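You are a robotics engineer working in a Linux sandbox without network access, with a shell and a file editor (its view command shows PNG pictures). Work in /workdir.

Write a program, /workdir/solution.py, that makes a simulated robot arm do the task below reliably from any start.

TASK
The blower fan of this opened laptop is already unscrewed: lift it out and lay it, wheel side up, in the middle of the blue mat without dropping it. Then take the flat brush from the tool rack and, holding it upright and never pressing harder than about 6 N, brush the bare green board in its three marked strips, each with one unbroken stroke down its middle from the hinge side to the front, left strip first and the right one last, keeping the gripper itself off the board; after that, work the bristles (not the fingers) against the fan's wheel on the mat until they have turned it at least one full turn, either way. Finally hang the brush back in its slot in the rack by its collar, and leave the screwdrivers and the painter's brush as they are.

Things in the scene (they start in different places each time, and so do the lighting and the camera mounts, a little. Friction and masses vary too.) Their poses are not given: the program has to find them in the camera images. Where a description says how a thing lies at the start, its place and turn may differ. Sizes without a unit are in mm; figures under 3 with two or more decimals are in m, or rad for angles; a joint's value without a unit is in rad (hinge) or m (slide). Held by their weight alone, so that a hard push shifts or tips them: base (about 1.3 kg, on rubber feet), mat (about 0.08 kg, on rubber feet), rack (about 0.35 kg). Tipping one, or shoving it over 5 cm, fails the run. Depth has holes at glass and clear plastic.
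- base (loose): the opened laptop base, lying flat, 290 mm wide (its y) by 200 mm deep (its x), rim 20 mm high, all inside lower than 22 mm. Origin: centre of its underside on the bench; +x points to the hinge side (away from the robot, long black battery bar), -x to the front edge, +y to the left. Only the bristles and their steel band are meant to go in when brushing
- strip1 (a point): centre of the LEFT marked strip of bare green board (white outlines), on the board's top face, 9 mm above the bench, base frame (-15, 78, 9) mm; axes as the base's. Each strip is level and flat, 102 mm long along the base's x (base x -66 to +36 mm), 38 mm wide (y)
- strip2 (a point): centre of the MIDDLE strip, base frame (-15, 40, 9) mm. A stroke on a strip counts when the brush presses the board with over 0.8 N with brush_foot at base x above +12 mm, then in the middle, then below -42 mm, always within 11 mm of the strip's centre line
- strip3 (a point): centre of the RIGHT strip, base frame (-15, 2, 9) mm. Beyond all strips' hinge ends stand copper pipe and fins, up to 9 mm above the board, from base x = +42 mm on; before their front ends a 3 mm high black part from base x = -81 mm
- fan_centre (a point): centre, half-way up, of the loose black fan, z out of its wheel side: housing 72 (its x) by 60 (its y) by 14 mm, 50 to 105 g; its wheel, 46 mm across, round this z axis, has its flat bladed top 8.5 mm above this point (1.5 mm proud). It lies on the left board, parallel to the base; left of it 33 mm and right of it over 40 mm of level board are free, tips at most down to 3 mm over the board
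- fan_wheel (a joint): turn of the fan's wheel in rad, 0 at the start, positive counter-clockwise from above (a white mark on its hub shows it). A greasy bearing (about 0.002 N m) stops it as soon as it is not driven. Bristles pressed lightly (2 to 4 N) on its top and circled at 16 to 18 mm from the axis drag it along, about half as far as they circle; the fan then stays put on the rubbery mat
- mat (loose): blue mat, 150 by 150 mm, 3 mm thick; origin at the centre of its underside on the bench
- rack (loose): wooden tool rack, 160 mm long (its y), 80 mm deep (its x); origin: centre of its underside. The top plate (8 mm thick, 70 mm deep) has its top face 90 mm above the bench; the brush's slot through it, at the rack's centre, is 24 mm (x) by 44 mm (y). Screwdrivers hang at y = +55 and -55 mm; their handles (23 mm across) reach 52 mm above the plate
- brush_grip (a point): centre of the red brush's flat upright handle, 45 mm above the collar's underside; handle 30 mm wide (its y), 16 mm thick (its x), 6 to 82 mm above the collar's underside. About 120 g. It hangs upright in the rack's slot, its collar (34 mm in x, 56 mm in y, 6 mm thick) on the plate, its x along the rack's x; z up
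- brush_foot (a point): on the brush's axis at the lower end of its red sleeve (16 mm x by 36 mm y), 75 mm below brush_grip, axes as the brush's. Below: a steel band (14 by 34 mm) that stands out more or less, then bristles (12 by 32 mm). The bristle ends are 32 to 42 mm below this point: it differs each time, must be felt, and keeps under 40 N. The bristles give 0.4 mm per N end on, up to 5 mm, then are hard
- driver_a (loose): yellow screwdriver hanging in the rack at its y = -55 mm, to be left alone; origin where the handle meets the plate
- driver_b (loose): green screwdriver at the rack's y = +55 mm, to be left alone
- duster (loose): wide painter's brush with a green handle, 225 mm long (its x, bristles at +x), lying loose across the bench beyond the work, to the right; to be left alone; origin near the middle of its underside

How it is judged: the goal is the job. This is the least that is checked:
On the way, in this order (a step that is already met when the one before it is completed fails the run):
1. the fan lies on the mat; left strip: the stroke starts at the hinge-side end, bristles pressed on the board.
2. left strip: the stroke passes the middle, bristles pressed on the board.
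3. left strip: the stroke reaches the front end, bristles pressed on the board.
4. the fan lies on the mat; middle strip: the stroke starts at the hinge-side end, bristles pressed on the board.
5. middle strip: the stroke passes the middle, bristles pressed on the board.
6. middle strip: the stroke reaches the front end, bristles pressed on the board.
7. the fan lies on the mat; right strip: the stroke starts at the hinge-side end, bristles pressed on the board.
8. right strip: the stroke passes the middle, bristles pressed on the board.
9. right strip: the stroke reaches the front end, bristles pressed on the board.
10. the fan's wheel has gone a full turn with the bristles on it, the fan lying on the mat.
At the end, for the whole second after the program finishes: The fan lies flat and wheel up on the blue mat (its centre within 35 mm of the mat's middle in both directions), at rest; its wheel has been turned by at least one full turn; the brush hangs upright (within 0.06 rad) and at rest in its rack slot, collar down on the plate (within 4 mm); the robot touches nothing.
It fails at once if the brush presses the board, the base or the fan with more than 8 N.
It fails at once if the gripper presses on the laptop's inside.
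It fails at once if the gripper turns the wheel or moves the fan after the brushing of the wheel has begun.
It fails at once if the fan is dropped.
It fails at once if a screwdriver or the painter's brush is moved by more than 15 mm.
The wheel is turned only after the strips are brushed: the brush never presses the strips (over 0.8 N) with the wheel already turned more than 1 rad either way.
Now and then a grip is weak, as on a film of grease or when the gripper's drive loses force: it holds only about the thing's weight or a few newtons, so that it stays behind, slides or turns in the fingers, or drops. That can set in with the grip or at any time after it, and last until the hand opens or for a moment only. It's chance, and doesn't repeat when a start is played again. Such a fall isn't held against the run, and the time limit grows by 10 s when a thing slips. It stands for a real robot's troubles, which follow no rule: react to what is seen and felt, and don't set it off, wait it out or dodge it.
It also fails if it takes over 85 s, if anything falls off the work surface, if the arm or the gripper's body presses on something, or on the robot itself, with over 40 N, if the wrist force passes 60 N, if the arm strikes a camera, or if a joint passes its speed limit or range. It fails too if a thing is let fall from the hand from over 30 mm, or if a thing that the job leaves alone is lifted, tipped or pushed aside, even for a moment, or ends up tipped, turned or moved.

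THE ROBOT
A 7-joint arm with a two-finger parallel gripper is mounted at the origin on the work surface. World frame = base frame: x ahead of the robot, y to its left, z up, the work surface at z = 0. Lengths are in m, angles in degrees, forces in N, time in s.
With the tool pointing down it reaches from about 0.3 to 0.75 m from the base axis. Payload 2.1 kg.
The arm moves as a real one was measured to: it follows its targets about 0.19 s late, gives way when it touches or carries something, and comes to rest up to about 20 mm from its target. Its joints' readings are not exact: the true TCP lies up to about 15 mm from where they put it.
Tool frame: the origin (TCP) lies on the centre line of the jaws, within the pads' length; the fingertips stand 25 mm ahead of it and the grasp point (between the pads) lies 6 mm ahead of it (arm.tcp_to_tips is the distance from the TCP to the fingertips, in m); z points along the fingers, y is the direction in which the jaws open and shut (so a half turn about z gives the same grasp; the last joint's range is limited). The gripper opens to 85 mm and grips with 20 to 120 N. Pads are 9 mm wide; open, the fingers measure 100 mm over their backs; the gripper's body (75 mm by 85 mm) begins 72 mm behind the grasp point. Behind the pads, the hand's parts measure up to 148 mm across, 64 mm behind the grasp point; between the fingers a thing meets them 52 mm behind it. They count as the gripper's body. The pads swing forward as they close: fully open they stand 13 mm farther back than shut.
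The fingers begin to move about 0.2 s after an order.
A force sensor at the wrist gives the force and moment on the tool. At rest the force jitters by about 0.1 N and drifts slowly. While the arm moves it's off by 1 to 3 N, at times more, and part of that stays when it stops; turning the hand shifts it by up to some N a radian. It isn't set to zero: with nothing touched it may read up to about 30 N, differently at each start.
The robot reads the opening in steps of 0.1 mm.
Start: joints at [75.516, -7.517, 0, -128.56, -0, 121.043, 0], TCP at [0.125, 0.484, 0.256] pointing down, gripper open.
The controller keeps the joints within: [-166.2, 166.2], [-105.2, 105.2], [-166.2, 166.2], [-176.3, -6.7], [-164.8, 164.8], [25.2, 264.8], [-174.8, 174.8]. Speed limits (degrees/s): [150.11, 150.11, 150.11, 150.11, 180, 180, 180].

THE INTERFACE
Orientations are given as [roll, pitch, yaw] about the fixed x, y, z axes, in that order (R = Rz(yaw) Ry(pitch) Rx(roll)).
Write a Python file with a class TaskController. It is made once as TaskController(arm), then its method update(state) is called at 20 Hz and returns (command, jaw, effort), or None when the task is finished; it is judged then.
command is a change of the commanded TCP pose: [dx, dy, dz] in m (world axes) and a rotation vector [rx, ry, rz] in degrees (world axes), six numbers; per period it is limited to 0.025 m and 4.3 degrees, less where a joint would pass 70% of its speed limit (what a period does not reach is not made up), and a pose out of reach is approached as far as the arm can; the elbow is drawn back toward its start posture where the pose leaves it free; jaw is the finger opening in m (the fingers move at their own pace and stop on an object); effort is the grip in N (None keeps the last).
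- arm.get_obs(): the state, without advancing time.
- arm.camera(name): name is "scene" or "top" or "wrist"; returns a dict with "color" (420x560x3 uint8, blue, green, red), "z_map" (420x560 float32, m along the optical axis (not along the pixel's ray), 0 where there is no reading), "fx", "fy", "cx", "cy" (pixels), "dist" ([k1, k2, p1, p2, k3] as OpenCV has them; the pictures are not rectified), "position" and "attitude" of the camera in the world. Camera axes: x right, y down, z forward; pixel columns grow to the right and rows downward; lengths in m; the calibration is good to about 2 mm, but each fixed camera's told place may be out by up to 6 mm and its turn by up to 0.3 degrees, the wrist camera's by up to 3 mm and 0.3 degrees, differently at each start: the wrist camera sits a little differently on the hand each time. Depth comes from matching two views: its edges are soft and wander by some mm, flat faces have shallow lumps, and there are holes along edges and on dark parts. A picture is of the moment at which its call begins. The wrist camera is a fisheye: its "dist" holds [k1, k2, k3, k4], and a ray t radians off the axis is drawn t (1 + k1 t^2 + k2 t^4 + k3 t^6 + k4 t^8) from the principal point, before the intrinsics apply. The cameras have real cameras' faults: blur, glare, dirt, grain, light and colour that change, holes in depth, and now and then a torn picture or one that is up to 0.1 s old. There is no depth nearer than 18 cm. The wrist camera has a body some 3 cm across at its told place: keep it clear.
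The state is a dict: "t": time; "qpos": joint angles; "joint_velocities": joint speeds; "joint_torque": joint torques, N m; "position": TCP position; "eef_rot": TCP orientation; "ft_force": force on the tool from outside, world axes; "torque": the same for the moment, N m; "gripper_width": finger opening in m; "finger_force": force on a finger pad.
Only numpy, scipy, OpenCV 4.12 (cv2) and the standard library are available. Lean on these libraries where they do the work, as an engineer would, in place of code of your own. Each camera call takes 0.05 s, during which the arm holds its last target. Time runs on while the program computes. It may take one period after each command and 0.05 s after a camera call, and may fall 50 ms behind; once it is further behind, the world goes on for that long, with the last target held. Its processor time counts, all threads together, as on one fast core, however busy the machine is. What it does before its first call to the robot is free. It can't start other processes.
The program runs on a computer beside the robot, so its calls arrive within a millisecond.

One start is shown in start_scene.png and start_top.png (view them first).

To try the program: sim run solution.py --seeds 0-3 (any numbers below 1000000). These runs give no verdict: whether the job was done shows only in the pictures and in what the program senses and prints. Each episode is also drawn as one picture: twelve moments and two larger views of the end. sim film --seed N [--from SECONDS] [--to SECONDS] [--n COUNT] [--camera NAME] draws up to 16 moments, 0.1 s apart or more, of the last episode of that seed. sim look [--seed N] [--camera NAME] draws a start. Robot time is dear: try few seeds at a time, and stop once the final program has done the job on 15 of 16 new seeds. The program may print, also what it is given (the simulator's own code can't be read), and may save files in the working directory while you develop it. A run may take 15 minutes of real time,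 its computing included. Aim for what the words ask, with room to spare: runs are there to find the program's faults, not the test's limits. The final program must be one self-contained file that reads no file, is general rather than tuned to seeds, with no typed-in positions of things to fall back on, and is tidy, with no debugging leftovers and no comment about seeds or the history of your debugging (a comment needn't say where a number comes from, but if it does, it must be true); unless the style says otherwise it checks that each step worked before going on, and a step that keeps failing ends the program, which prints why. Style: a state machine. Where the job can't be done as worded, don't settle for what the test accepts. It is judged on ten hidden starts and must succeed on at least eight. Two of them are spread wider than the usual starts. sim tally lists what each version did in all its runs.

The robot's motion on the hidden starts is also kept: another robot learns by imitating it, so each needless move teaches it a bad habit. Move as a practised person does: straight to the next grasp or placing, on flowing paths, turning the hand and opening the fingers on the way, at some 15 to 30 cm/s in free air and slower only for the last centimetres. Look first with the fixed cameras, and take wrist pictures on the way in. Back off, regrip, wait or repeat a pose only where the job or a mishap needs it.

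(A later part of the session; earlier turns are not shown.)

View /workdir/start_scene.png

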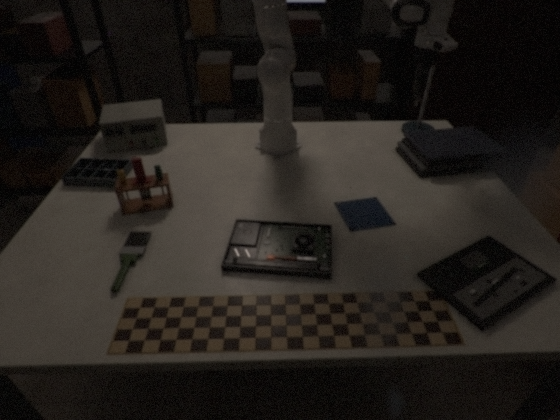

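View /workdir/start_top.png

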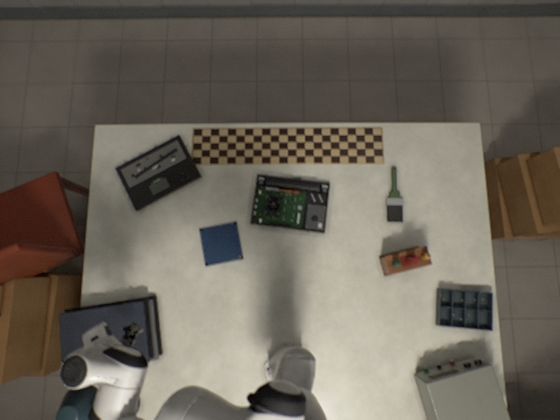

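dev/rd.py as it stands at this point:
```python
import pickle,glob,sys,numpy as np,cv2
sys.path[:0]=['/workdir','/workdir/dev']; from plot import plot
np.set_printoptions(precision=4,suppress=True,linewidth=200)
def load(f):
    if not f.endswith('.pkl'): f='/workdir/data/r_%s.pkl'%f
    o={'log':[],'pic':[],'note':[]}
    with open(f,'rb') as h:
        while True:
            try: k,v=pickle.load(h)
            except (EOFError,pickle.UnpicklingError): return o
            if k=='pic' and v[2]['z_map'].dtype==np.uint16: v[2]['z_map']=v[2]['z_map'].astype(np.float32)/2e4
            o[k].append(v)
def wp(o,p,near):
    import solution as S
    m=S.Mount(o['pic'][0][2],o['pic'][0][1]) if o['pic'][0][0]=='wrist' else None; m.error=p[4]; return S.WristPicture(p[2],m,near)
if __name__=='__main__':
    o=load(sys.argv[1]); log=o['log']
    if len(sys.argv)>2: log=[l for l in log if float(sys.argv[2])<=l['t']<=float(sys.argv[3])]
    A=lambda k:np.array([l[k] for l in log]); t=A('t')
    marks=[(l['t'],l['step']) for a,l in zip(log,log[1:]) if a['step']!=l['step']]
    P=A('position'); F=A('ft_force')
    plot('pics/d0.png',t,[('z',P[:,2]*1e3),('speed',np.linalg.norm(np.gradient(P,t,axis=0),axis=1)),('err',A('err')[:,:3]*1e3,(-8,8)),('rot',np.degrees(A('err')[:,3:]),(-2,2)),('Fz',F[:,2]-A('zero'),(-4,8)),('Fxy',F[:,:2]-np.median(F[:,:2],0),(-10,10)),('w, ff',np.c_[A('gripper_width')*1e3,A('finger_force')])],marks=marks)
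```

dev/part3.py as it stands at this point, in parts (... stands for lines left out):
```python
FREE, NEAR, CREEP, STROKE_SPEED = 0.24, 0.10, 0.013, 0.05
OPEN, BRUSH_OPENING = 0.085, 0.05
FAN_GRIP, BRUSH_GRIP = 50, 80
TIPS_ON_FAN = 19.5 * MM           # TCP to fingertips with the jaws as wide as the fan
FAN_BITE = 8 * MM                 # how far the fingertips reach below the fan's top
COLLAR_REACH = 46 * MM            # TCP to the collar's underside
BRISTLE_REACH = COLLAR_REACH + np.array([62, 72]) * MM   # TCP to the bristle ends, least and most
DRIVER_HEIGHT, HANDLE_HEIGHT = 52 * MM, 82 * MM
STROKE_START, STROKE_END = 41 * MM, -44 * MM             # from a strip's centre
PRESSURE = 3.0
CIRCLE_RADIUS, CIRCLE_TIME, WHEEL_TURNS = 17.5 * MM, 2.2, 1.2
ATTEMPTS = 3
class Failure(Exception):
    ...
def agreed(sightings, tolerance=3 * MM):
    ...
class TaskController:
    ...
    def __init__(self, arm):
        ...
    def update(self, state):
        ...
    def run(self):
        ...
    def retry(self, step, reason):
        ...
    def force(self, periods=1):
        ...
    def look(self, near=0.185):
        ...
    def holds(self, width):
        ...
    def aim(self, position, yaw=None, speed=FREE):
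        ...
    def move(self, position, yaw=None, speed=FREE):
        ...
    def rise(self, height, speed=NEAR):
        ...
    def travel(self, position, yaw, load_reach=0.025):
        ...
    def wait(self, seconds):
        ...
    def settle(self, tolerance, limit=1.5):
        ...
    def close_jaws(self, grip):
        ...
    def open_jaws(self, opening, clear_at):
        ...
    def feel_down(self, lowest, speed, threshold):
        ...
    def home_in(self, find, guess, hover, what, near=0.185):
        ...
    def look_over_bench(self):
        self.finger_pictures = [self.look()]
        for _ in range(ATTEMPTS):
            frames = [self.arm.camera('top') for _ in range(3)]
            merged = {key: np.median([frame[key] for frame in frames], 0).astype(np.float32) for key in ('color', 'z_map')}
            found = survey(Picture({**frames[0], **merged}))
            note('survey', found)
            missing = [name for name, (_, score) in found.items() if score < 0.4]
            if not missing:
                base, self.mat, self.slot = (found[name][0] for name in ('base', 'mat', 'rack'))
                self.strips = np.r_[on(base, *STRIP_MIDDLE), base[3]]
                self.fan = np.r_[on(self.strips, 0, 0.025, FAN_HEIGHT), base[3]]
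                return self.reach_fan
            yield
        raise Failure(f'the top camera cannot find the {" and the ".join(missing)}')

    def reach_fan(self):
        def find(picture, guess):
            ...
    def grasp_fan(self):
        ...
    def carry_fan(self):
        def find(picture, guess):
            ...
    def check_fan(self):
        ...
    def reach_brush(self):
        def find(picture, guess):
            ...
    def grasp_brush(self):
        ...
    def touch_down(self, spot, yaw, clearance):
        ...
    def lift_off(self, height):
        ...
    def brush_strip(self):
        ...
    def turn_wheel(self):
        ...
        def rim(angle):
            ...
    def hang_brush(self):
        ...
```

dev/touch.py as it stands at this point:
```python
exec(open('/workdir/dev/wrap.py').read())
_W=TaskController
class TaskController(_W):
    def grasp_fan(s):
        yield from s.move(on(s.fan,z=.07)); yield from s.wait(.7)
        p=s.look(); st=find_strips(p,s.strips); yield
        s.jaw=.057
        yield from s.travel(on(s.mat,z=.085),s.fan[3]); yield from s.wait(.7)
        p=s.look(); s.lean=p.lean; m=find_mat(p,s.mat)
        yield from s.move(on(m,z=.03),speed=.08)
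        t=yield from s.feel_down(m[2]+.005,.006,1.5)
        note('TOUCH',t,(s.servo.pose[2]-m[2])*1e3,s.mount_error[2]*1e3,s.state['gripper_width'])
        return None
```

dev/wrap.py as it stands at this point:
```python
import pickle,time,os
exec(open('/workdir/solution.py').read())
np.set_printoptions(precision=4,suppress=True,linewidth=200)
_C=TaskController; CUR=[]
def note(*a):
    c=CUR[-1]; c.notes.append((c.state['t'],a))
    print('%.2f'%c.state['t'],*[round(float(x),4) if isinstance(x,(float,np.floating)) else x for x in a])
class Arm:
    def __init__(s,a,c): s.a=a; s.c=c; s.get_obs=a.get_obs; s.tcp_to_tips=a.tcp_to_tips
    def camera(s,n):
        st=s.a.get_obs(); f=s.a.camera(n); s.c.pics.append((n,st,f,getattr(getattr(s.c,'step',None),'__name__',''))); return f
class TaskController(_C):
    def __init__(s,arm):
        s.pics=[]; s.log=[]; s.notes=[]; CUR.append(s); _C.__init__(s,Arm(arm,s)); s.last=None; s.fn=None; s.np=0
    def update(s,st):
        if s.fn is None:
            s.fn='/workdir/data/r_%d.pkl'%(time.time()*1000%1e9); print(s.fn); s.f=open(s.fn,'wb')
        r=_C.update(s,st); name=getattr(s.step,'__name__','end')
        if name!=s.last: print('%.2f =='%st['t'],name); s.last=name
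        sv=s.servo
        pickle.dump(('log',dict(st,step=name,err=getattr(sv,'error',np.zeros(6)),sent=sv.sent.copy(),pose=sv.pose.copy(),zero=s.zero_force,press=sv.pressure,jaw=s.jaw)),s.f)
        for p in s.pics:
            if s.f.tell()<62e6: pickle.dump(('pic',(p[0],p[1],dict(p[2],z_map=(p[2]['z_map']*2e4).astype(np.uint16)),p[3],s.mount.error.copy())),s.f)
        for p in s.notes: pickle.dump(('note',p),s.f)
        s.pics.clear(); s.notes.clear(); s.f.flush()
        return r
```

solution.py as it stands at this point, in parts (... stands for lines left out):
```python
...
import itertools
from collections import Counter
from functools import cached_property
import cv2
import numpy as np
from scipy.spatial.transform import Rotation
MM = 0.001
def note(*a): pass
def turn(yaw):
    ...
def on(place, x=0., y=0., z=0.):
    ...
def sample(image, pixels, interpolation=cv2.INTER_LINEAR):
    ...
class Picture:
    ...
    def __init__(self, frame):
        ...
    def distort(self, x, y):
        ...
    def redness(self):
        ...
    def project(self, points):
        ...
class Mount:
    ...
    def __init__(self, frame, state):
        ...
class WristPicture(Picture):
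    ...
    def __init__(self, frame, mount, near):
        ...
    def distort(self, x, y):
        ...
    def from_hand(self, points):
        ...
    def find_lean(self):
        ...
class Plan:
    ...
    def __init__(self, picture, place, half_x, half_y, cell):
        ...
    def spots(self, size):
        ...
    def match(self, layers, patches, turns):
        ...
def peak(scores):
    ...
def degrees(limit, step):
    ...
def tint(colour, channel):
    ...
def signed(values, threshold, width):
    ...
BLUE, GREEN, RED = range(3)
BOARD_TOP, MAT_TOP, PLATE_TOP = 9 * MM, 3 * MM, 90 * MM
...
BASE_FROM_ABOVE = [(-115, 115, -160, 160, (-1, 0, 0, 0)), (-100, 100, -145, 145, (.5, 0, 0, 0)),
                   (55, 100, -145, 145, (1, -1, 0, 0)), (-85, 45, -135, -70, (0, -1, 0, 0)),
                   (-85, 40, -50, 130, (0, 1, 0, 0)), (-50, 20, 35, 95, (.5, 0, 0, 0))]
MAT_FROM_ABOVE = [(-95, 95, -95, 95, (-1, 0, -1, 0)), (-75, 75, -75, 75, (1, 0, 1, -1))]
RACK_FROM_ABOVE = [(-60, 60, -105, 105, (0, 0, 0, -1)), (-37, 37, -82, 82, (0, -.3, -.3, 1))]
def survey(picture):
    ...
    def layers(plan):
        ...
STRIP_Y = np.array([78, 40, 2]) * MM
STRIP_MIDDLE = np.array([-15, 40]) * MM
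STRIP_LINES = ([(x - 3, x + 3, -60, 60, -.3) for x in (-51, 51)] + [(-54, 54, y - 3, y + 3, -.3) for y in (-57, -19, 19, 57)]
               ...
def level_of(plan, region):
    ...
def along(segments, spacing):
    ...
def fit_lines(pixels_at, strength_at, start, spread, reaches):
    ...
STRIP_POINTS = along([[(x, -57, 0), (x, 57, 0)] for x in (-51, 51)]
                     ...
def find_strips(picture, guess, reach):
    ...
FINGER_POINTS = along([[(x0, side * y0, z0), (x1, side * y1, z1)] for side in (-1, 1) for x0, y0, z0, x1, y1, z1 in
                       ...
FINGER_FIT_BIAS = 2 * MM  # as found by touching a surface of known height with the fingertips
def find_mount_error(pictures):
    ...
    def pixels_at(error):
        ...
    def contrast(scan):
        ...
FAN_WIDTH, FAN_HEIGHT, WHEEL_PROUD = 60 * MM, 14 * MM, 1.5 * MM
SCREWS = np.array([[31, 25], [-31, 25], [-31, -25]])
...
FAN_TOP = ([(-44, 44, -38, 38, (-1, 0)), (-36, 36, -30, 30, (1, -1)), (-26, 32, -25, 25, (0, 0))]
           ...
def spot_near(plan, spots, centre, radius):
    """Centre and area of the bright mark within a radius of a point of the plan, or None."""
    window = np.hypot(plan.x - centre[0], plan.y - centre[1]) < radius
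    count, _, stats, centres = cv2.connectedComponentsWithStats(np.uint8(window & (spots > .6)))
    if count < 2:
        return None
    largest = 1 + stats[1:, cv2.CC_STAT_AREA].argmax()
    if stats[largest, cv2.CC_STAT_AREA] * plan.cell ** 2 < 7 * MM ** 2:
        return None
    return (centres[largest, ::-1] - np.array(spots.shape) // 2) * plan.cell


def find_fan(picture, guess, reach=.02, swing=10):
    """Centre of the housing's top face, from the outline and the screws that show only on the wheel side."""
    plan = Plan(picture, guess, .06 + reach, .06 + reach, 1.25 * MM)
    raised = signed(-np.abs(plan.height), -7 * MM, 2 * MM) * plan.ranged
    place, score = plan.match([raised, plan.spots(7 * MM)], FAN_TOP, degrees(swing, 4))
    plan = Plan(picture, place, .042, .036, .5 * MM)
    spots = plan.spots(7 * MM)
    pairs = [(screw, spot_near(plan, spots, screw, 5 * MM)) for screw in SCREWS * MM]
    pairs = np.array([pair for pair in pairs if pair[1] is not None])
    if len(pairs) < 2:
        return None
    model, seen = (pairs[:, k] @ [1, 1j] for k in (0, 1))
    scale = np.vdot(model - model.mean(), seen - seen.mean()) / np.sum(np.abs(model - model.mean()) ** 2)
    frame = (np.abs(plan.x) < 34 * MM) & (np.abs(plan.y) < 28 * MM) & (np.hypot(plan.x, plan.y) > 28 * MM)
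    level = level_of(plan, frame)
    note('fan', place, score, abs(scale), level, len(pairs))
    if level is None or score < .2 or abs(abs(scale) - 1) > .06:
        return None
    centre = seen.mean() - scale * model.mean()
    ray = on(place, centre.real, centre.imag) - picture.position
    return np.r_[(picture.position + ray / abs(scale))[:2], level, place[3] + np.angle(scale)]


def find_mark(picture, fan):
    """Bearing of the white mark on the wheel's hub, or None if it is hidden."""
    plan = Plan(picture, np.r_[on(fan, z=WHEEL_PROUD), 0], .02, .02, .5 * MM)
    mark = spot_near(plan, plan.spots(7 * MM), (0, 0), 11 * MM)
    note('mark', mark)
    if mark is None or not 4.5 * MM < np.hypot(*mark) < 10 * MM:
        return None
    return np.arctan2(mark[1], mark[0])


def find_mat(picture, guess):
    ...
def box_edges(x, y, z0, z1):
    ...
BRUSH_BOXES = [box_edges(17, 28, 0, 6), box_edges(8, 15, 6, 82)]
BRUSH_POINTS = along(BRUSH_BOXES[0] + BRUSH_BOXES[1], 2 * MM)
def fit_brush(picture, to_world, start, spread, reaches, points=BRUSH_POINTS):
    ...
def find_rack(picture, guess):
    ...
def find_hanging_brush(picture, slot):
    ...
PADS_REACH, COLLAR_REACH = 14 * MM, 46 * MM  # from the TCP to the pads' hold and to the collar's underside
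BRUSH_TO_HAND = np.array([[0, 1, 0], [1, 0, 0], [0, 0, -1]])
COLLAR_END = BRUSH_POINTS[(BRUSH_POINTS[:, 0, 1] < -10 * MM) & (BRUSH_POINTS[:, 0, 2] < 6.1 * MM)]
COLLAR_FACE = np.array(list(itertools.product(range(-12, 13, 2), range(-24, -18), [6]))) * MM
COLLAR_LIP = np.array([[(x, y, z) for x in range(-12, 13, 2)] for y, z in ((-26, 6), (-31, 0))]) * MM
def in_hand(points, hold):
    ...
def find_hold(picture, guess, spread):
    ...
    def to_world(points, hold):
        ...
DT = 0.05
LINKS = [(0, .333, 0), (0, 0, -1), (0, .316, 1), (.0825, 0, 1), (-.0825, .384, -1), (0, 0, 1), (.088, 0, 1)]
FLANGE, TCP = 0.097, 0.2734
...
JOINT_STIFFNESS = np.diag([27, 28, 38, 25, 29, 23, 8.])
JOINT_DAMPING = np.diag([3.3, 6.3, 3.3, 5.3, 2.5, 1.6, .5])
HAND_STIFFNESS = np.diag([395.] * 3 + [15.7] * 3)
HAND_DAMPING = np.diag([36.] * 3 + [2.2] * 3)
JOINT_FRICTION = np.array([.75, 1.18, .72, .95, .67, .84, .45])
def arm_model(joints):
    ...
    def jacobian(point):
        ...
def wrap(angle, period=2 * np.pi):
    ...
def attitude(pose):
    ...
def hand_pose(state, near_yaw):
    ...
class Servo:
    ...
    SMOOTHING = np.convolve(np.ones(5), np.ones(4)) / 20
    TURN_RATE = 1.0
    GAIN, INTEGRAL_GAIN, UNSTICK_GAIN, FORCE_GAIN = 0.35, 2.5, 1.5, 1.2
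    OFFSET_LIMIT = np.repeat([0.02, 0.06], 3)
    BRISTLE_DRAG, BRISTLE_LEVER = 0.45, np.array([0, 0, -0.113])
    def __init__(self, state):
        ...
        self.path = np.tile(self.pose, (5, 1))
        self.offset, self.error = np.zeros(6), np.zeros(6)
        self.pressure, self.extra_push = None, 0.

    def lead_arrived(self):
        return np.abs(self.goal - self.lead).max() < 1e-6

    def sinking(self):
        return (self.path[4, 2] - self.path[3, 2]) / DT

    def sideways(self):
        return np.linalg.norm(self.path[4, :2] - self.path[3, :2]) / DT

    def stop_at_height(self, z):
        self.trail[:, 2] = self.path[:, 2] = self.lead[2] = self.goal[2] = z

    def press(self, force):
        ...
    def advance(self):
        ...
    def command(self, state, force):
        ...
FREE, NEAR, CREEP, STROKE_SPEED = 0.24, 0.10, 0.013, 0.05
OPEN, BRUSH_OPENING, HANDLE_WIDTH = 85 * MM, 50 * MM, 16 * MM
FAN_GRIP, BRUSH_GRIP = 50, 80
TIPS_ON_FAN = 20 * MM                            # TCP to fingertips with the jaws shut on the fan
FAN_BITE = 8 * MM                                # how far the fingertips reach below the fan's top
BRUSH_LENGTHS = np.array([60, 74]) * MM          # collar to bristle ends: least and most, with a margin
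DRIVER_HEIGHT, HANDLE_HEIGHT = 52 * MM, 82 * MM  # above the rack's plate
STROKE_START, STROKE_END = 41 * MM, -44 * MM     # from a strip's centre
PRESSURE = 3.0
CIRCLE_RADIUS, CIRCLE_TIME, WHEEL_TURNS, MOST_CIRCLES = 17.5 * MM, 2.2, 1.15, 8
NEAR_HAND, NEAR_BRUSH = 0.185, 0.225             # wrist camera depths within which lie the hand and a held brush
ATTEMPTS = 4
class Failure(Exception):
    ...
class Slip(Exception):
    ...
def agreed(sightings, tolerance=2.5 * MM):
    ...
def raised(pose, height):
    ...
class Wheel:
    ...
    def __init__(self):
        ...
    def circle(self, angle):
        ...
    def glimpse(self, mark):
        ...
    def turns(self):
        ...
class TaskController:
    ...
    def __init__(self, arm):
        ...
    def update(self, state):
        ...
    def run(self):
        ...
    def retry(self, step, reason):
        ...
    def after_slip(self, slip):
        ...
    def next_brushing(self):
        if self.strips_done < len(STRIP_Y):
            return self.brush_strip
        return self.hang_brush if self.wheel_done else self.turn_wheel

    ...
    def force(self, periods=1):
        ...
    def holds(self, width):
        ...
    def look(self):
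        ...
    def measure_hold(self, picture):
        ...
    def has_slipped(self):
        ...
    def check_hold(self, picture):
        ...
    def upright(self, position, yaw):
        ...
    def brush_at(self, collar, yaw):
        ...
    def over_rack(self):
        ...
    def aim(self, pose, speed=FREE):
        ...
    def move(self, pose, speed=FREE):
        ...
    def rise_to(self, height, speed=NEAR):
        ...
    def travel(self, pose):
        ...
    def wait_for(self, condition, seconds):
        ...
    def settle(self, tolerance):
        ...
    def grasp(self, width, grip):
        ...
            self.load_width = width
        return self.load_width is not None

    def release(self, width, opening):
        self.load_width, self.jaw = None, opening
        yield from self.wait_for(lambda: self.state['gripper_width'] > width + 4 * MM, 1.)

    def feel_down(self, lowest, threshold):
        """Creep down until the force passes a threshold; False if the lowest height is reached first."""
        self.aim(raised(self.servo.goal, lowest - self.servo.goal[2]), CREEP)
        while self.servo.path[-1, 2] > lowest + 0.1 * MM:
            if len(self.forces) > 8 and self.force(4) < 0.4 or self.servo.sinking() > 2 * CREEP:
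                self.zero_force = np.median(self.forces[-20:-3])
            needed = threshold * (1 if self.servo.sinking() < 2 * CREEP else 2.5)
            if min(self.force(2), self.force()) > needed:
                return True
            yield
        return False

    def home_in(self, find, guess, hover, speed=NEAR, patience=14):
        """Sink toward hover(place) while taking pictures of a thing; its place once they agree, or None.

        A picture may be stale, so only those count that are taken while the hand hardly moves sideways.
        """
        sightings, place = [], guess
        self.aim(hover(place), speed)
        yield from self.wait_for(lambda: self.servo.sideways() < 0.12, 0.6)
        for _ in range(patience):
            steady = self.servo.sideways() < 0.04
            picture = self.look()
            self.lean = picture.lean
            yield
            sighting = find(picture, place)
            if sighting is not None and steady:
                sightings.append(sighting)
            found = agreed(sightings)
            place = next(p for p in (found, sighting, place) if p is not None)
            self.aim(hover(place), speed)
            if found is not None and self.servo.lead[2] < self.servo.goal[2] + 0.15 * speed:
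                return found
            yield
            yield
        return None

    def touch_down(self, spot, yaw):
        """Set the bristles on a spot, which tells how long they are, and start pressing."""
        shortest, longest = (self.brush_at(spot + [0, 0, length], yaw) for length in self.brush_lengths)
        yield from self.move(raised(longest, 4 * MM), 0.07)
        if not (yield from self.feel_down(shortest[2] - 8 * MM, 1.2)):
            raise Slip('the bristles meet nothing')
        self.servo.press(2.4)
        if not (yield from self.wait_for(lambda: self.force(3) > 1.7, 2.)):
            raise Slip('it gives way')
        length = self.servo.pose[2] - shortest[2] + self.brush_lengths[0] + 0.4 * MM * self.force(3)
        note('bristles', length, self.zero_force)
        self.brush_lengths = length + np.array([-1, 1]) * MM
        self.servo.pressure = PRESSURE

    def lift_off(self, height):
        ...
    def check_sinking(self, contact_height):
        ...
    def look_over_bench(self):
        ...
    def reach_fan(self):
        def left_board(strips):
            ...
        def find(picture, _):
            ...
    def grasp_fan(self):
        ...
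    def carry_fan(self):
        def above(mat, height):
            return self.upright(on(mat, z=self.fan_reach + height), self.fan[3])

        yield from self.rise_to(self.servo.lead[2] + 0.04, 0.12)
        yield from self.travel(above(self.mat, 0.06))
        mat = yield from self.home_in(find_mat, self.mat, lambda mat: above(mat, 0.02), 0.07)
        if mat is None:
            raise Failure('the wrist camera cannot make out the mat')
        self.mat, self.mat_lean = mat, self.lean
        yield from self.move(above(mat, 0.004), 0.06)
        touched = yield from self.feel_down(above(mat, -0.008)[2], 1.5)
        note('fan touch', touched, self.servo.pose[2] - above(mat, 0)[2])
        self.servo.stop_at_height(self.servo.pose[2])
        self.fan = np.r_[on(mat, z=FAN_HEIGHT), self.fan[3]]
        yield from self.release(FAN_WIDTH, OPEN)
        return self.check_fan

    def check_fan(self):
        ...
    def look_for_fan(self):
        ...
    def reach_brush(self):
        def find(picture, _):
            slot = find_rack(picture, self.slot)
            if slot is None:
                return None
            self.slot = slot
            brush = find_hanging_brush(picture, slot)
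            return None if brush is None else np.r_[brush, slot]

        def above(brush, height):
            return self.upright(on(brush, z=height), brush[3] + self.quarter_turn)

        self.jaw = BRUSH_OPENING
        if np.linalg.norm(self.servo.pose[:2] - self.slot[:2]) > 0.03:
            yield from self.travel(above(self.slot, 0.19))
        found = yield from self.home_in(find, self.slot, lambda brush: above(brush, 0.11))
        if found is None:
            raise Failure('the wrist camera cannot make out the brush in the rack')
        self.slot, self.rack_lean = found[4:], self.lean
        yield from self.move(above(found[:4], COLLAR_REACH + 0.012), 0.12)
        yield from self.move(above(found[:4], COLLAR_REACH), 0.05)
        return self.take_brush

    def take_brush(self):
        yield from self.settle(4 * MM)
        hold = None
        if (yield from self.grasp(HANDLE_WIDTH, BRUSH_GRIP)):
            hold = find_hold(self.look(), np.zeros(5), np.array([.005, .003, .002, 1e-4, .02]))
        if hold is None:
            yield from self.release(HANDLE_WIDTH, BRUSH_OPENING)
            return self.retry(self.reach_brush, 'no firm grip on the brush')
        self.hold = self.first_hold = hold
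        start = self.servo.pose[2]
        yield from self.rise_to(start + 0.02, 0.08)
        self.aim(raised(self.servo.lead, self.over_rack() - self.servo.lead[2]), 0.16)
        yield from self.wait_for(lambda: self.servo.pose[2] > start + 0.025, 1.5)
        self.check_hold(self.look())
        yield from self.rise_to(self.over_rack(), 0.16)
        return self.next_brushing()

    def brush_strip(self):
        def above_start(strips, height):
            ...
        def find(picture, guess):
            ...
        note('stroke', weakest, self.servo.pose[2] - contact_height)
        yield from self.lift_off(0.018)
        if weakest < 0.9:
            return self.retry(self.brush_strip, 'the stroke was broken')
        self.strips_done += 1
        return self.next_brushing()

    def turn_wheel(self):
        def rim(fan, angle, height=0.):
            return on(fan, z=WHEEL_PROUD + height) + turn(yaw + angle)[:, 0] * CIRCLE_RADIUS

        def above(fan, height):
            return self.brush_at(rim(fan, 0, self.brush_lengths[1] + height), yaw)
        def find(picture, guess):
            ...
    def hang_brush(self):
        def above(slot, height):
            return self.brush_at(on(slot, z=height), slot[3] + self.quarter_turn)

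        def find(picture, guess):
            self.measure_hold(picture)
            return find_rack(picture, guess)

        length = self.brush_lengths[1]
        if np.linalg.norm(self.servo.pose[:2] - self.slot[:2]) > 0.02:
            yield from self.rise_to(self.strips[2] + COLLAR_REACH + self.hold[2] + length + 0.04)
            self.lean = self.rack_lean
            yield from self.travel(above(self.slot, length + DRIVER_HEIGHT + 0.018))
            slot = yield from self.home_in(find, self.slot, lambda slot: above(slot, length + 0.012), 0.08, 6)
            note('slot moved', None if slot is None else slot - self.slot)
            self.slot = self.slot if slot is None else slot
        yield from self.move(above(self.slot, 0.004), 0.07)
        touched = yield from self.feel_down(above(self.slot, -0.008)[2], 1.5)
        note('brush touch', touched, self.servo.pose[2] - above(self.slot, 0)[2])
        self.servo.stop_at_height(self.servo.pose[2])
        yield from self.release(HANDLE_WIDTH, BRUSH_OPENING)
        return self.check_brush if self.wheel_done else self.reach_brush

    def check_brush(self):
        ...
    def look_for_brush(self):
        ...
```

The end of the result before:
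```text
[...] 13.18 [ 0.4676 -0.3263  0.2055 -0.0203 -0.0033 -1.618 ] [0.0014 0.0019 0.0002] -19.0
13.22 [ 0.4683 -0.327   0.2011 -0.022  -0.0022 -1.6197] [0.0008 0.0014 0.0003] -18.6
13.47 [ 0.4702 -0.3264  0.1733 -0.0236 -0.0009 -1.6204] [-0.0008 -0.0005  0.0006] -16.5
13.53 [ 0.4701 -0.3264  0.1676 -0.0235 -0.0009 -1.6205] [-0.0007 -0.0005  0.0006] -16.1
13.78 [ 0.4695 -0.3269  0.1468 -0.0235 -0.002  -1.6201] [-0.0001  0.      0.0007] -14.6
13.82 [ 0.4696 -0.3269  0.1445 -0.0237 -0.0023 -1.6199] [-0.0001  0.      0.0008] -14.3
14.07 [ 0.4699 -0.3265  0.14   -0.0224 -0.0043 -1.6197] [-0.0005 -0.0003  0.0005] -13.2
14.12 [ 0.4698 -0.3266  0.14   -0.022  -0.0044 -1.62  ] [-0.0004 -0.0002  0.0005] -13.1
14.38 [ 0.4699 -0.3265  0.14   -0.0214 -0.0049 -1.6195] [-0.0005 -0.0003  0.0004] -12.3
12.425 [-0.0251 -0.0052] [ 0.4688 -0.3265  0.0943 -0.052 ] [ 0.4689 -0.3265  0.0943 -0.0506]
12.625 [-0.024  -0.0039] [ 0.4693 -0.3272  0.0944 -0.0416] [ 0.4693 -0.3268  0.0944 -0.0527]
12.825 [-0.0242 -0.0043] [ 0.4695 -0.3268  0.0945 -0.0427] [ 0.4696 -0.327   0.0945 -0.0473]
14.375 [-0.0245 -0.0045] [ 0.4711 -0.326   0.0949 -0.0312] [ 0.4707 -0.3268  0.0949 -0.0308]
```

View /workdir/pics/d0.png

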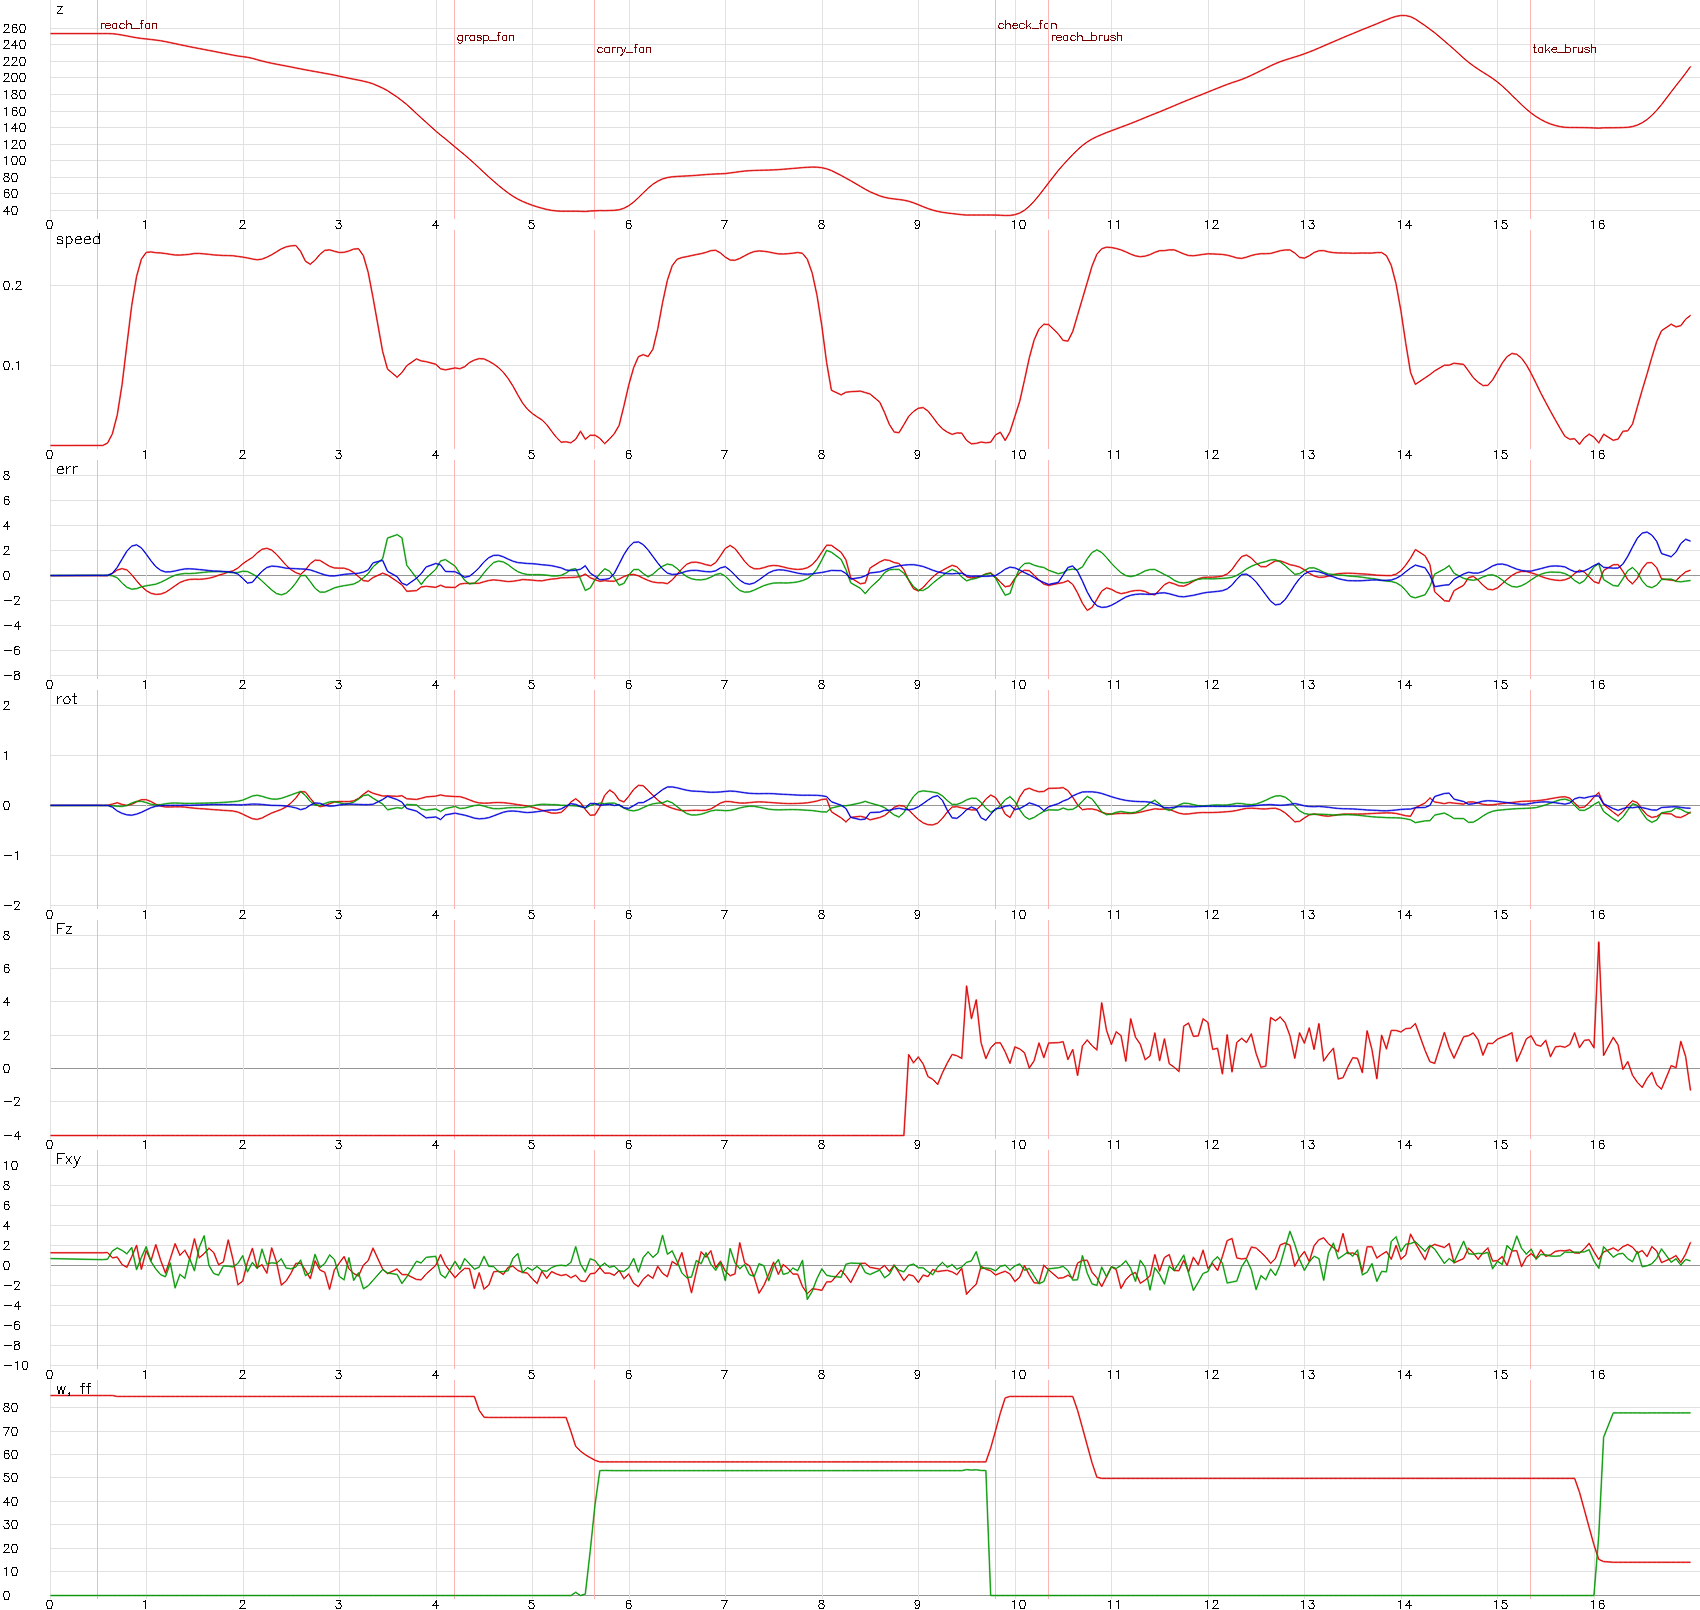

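```bash
cd /workdir; python3 - <<'E'
s=open('solution.py').read()
def rep(a,b,n=1):
    global s
    assert s.count(a)>=1,a
    s=s.replace(a,b)
a=s.index("    mark = spot_near(plan, plan.spots(7 * MM), (0, 0)"); b=s.index("    note('mark'")
s=s[:a]+'''    hub = (np.hypot(plan.x, plan.y) < 9.5 * MM) & (tint(plan.colour, RED) < .25)
    if hub.sum() * plan.cell ** 2 < 50 * MM ** 2:
        return None
    grey = plan.colour.min(2) + 4
    mark = spot_near(plan, hub & (grey > 1.45 * np.median(grey[hub])), (0, 0), 10 * MM)
'''+s[b:]
rep("np.uint8(window & (spots > .6))","np.uint8(window & spots)")
rep("    spots = plan.spots(7 * MM)\n    pairs","    spots = plan.spots(7 * MM) > .6\n    pairs")
rep('"""Centre and area of the bright mark within a radius of a point of the plan, or None."""','"""Centre of the largest spot within a radius of a point of the plan, or None."""')
a=s.index("    def sinking(self)"); b=s.index("    def sideways")
s=s[:a]+'''    def pace(self):
        return np.linalg.norm(self.path[4, :3] - self.path[3, :3]) / DT

'''+s[b:]
a=s.index("    def feel_down"); b=s.index("    def home_in")
s=s[:a]+'''    def feel_down(self, highest, lowest, threshold):
        """Creep down until the force passes a threshold; False if the lowest height is reached first.

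        The force reading is rough while the arm is quick, so it takes more to be believed then, or above the
        highest height at which a touch is expected.
        """
        self.aim(raised(self.servo.goal, lowest - self.servo.goal[2]), CREEP)
        while self.servo.path[-1, 2] > lowest + 0.1 * MM:
            early = self.servo.pose[2] > highest + 2 * MM
            if early or self.force(4) < 0.4:
                self.zero_force = np.median(self.forces[-20:-3])
            margin = 2 if early or self.servo.pace() > 3 * CREEP else 0
            if min(self.force(2), self.force()) > threshold + margin:
                return True
            yield
        return False

'''+s[b:]
a=s.index("        if not (yield from self.feel_down(shortest"); b=s.index("        length = self.servo.pose[2] - shortest")
s=s[:a]+'''        for _ in range(ATTEMPTS):
            if not (yield from self.feel_down(longest[2], shortest[2] - 8 * MM, 1.2)):
                raise Slip('the bristles meet nothing')
            self.servo.press(2.4)
            if (yield from self.wait_for(lambda: self.force(3) > 1.5, 0.7)):
                break
            self.servo.press(None)
            self.check_hold(self.look())
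        else:
            raise Slip('it gives way')
'''+s[b:]
rep("self.feel_down(above(mat, -0.008)[2], 1.5)","self.feel_down(above(mat, 0.002)[2], above(mat, -0.008)[2], 1.5)")
rep("self.feel_down(above(self.slot, -0.008)[2], 1.5)","self.feel_down(above(self.slot, 0.002)[2], above(self.slot, -0.008)[2], 1.5)")
rep("        yield from self.move(above(found[:4], COLLAR_REACH + 0.012), 0.12)\n","        yield from self.move(above(found[:4], COLLAR_REACH + 0.012), 0.12)\n        self.jaw = HANDLE_WIDTH + 12 * MM\n")
a=s.index("        hold = None\n        if (yield from self.grasp(HANDLE"); b=s.index("        yield from self.rise_to(self.over_rack(), 0.16)")
s=s[:a]+'''        if not (yield from self.grasp(HANDLE_WIDTH, BRUSH_GRIP)):
            yield from self.release(HANDLE_WIDTH, BRUSH_OPENING)
            return self.retry(self.reach_brush, 'no firm grip on the brush')
        self.hold, start = np.zeros(5), self.servo.pose[2]
        yield from self.rise_to(start + 0.02, 0.08)
        self.aim(raised(self.servo.lead, self.over_rack() - self.servo.lead[2]), 0.16)
        yield from self.wait_for(lambda: self.servo.pose[2] > start + 0.012, 1.5)
        for _ in range(3):
            hold = find_hold(self.look(), np.zeros(5), np.array([.005, .003, .01, 1e-4, .02]))
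            if hold is not None:
                self.hold = self.first_hold = hold
                break
        if hold is None or abs(hold[2]) > 5 * MM:
            raise Slip('it does not come along')
'''+s[b:]
open('solution.py','w').write(s)
s=open('dev/wrap.py').read()
s=s.replace("    print('%.2f'%c.state['t'],*[","    if a[0] in SHOW: print('%.2f'%c.state['t'],*[").replace("CUR=[]","CUR=[]; SHOW=('survey','mount','no hold','bristles','stroke','fan touch','brush touch','slot moved')")
s=s.replace("        if name!=s.last: print('%.2f =='%st['t'],name); s.last=name\n","")
open('dev/wrap.py','w').write(s)
E
cat > dev/t8.py <<'E'
from rd import *
import solution as S
for n,fan in (('221754855',[.4795,-.3907,.0224,-.22]),('221754988',[.437,.382,.0217,.15]),('221056021',[.536,-.384,.0233,-.18])):
    o=load(n); r=[]
    for pc in o['pic']:
        if pc[3]=='turn_wheel':
            p=wp(o,pc,.225); f=S.find_fan(p,np.array(fan),.012); m=None if f is None else S.find_mark(p,f); r.append((round(pc[1]['t'],1),None if m is None else round(m/6.283,2)))
    print(*['%s:%s'%x for x in r])
E
python3 dev/t8.py; sim run dev/wrap.py --seeds 3-10
```

```text
33.2:-0.02 33.4:-0.01 33.6:-0.02 36.9:0.36 37.5:None 39.1:None 39.7:-0.04 41.3:0.35 42.3:0.43
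44.6:0.03 44.8:0.01 45.0:0.01 48.3:None 48.8:-0.48 50.4:-0.13 51.0:None 52.6:None 53.6:0.48
30.4:-0.03 31.9:-0.03 32.4:-0.01 32.8:None 33.3:None 33.7:None 34.2:0.32 34.6:0.42 35.1:None 35.5:None 36.0:None 36.4:-0.28 36.9:-0.15 37.3:-0.06 37.8:None 38.2:None 38.7:0.2
seed 3: ran (47.66 s, 0.21 s of it while the program computed)
  peaks (forces smoothed over 0.04 s; joint_speed as a share of its limit): {'wrist_N': 8.28, 'joint_speed': 0.3}
  printed:
    /workdir/data/r_221984201.pkl
    0.00 survey ([0.434, 0.001, 0.009, 0.048], 0.67) ([0.551, -0.285, 0.003, 0.015], 0.96) ([0.56, 0.351, 0.09, 0.291], 0.95)
    2.86 mount [-0.0002  0.0004  0.0036] 0.8333
    8.86 fan touch True 0.0003
    19.56 bristles 0.0659 -0.994
    21.46 stroke 1.5072 -0.0008
    23.31 bristles 0.0659 -0.5779
    25.21 stroke 1.5394 -0.0009
    27.01 bristles 0.0661 -1.0586
    28.91 stroke 1.6102 -0.001
    32.66 bristles 0.0666 -1.0764
    43.61 slot moved [ 0.0004 -0.0003  0.0002 -0.0038]
    45.21 brush touch True 0.0012
    Done; the wheel made 1.33 turns.
seed 4: ran (48.35 s, 0.35 s of it while the program computed)
  peaks (forces smoothed over 0.04 s; joint_speed as a share of its limit): {'wrist_N': 5.13, 'joint_speed': 0.26}
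  printed:
    /workdir/data/r_221984462.pkl
    0.00 survey ([0.665, -0.0, 0.009, -0.176], 0.72) ([0.48, 0.246, 0.003, -0.02], 0.81) ([0.464, -0.371, 0.09, -0.096], 0.91)
    3.70 mount [0.0027 0.0024 0.0058] 0.7255
    9.30 fan touch True 0.0001
    20.60 bristles 0.0676 -3.5795
    22.50 stroke 1.4013 -0.0013
    24.35 bristles 0.0675 -3.3881
    26.25 stroke 1.4049 -0.0015
    28.10 bristles 0.0675 -3.3567
    30.00 stroke 1.3945 -0.0015
    33.35 bristles 0.0678 -3.5107
    44.25 slot moved [-0.0002  0.0003  0.0002  0.0075]
    45.90 brush touch True 0.0014
    Done; the wheel made 1.52 turns.
seed 5: ran (47.68 s, 0.23 s of it while the program computed)
  peaks (forces smoothed over 0.04 s; joint_speed as a share of its limit): {'wrist_N': 7.31, 'joint_speed': 0.27}
  printed:
    /workdir/data/r_221984487.pkl
    0.00 survey ([0.515, 0.093, 0.009, -0.091], 0.78) ([0.388, -0.253, 0.003, -0.158], 0.97) ([0.478, 0.379, 0.09, 0.188], 0.92)
    2.83 mount [0.0018 0.0009 0.0007] 0.902
    9.03 fan touch True 0.0003
    19.27 bristles 0.0688 -2.5801
    21.18 stroke 1.5299 -0.001
    23.07 bristles 0.0685 -2.3284
    24.98 stroke 1.5465 -0.0011
    26.82 bristles 0.0685 -2.2699
    28.73 stroke 1.572 -0.0011
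    32.52 bristles 0.0694 -2.6619
    43.52 slot moved [ 0.0003  0.0004  0.     -0.001 ]
    45.23 brush touch True 0.0007
    Done; the wheel made 1.43 turns.
seed 6: ran (49.32 s, 0.22 s of it while the program computed)
  peaks (forces smoothed over 0.04 s; joint_speed as a share of its limit): {'wrist_N': 7.51, 'joint_speed': 0.31}
  printed:
    /workdir/data/r_221984504.pkl
    0.00 survey ([0.544, 0.101, 0.009, -0.082], 0.72) ([0.527, -0.335, 0.003, 0.211], 0.96) ([0.575, 0.395, 0.09, 0.174], 0.94)
    2.87 mount [-0.0005  0.0011  0.0045] 0.9314
    9.47 fan touch True 0.0
    20.17 bristles 0.0675 0.0109
    22.07 stroke 1.6558 -0.0011
    23.92 bristles 0.0675 -0.0191
    25.82 stroke 1.4165 -0.0013
    27.67 bristles 0.0674 -0.1268
    29.57 stroke 1.4554 -0.0013
    33.72 bristles 0.068 -0.0514
    45.17 slot moved [0.0002 0.0002 0.0002 0.0034]
    46.87 brush touch True 0.0008
    Done; the wheel made 1.38 turns.
seed 7: ran (48.83 s, 0.23 s of it while the program computed)
  peaks (forces smoothed over 0.04 s; joint_speed as a share of its limit): {'wrist_N': 5.87, 'joint_speed': 0.3}
  printed:
    /workdir/data/r_222099392.pkl
    0.00 survey ([0.472, -0.002, 0.009, -0.1], 0.78) ([0.541, 0.376, 0.003, -0.123], 0.96) ([0.465, -0.32, 0.09, 0.017], 0.94)
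    2.98 mount [-0.0005 -0.0004  0.0031] 0.9216
    8.68 fan touch True 0.0003
    20.02 bristles 0.067 -0.6965
    21.93 stroke 1.8602 -0.0007
    23.73 bristles 0.067 -0.5594
    25.62 stroke 1.5404 -0.001
    27.48 bristles 0.0669 -0.4804
    29.38 stroke 1.5918 -0.001
    33.42 bristles 0.0672 -0.5105
    44.62 slot moved [0.0001 0.0001 0.0001 0.0055]
    46.38 brush touch True 0.0009
    Done; the wheel made 1.24 turns.
seed 8: ran (51.73 s, 0.13 s of it while the program computed)
  peaks (forces smoothed over 0.04 s; joint_speed as a share of its limit): {'wrist_N': 5.01, 'joint_speed': 0.24}
  printed:
    /workdir/data/r_222102067.pkl
    0.00 survey ([0.576, 0.125, 0.009, 0.121], 0.76) ([0.506, -0.382, 0.003, -0.14], 0.95) ([0.349, 0.282, 0.09, -0.048], 0.94)
    2.88 mount [-0.001  -0.0008  0.0028] 0.9216
    9.68 fan touch True 0.0002
    20.28 bristles 0.0678 4.1463
    22.18 stroke 1.5669 -0.0013
    24.03 bristles 0.0678 3.8706
    25.93 stroke 1.5342 -0.0013
    27.93 bristles 0.0677 4.1773
    29.83 stroke 1.5161 -0.0014
    34.18 bristles 0.0682 3.9833
    47.58 slot moved [-0.0001 -0.0004  0.      0.004 ]
    49.28 brush touch True 0.0007
    Done; the wheel made 1.71 turns.
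seed 9: ran (7.72 s, 0.37 s of it while the program computed)
  peaks (forces smoothed over 0.04 s; joint_speed as a share of its limit): {'wrist_N': 5.45, 'joint_speed': 0.19}
  printed:
    /workdir/data/r_222101994.pkl
    0.00 survey ([0.493, -0.12, 0.009, 0.105], 0.81) ([0.391, -0.378, 0.003, -0.265], 0.98) ([0.55, 0.231, 0.09, 0.157], 0.92)
    3.57 mount [0.     0.0013 0.0039] 0.8431
    6.4 s: the fan slipped: it has left the fingers; going on with look_for_fan
    Stopped in look_for_fan: fan lost
seed 10: ran (49.74 s, 0.14 s of it while the program computed)
  peaks (forces smoothed over 0.04 s; joint_speed as a share of its limit): {'wrist_N': 5.58, 'joint_speed': 0.23}
  printed:
    /workdir/data/r_222105124.pkl
    0.00 survey ([0.507, -0.105, 0.009, -0.143], 0.82) ([0.539, 0.332, 0.003, -0.093], 0.97) ([0.39, -0.368, 0.09, 0.271], 0.93)
    3.34 mount [-0.0021 -0.0017  0.0007] 0.9412
    9.39 fan touch True 0.0001
    20.94 bristles 0.0637 4.8679
    22.84 stroke 1.6061 -0.001
    24.64 bristles 0.0638 5.0934
    26.54 stroke 1.4492 -0.0011
    28.49 bristles 0.0636 5.4788
    30.39 stroke 1.5325 -0.0012
    34.44 bristles 0.0645 4.8808
    45.74 slot moved [ 0.0001 -0.0001  0.0001  0.0041]
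    47.29 brush touch True 0.001
    Done; the wheel made 1.45 turns.
seed 3 drawn, picture: /workdir/pics/film_28_3.png
seed 4 drawn, picture: /workdir/pics/film_28_4.png
seed 5 drawn, picture: /workdir/pics/film_28_5.png
seed 6 drawn, picture: /workdir/pics/film_28_6.png
seed 7 drawn, picture: /workdir/pics/film_28_7.png
seed 8 drawn, picture: /workdir/pics/film_28_8.png
seed 9 drawn, picture: /workdir/pics/film_28_9.png
seed 10 drawn, picture: /workdir/pics/film_28_10.png
8 run
```

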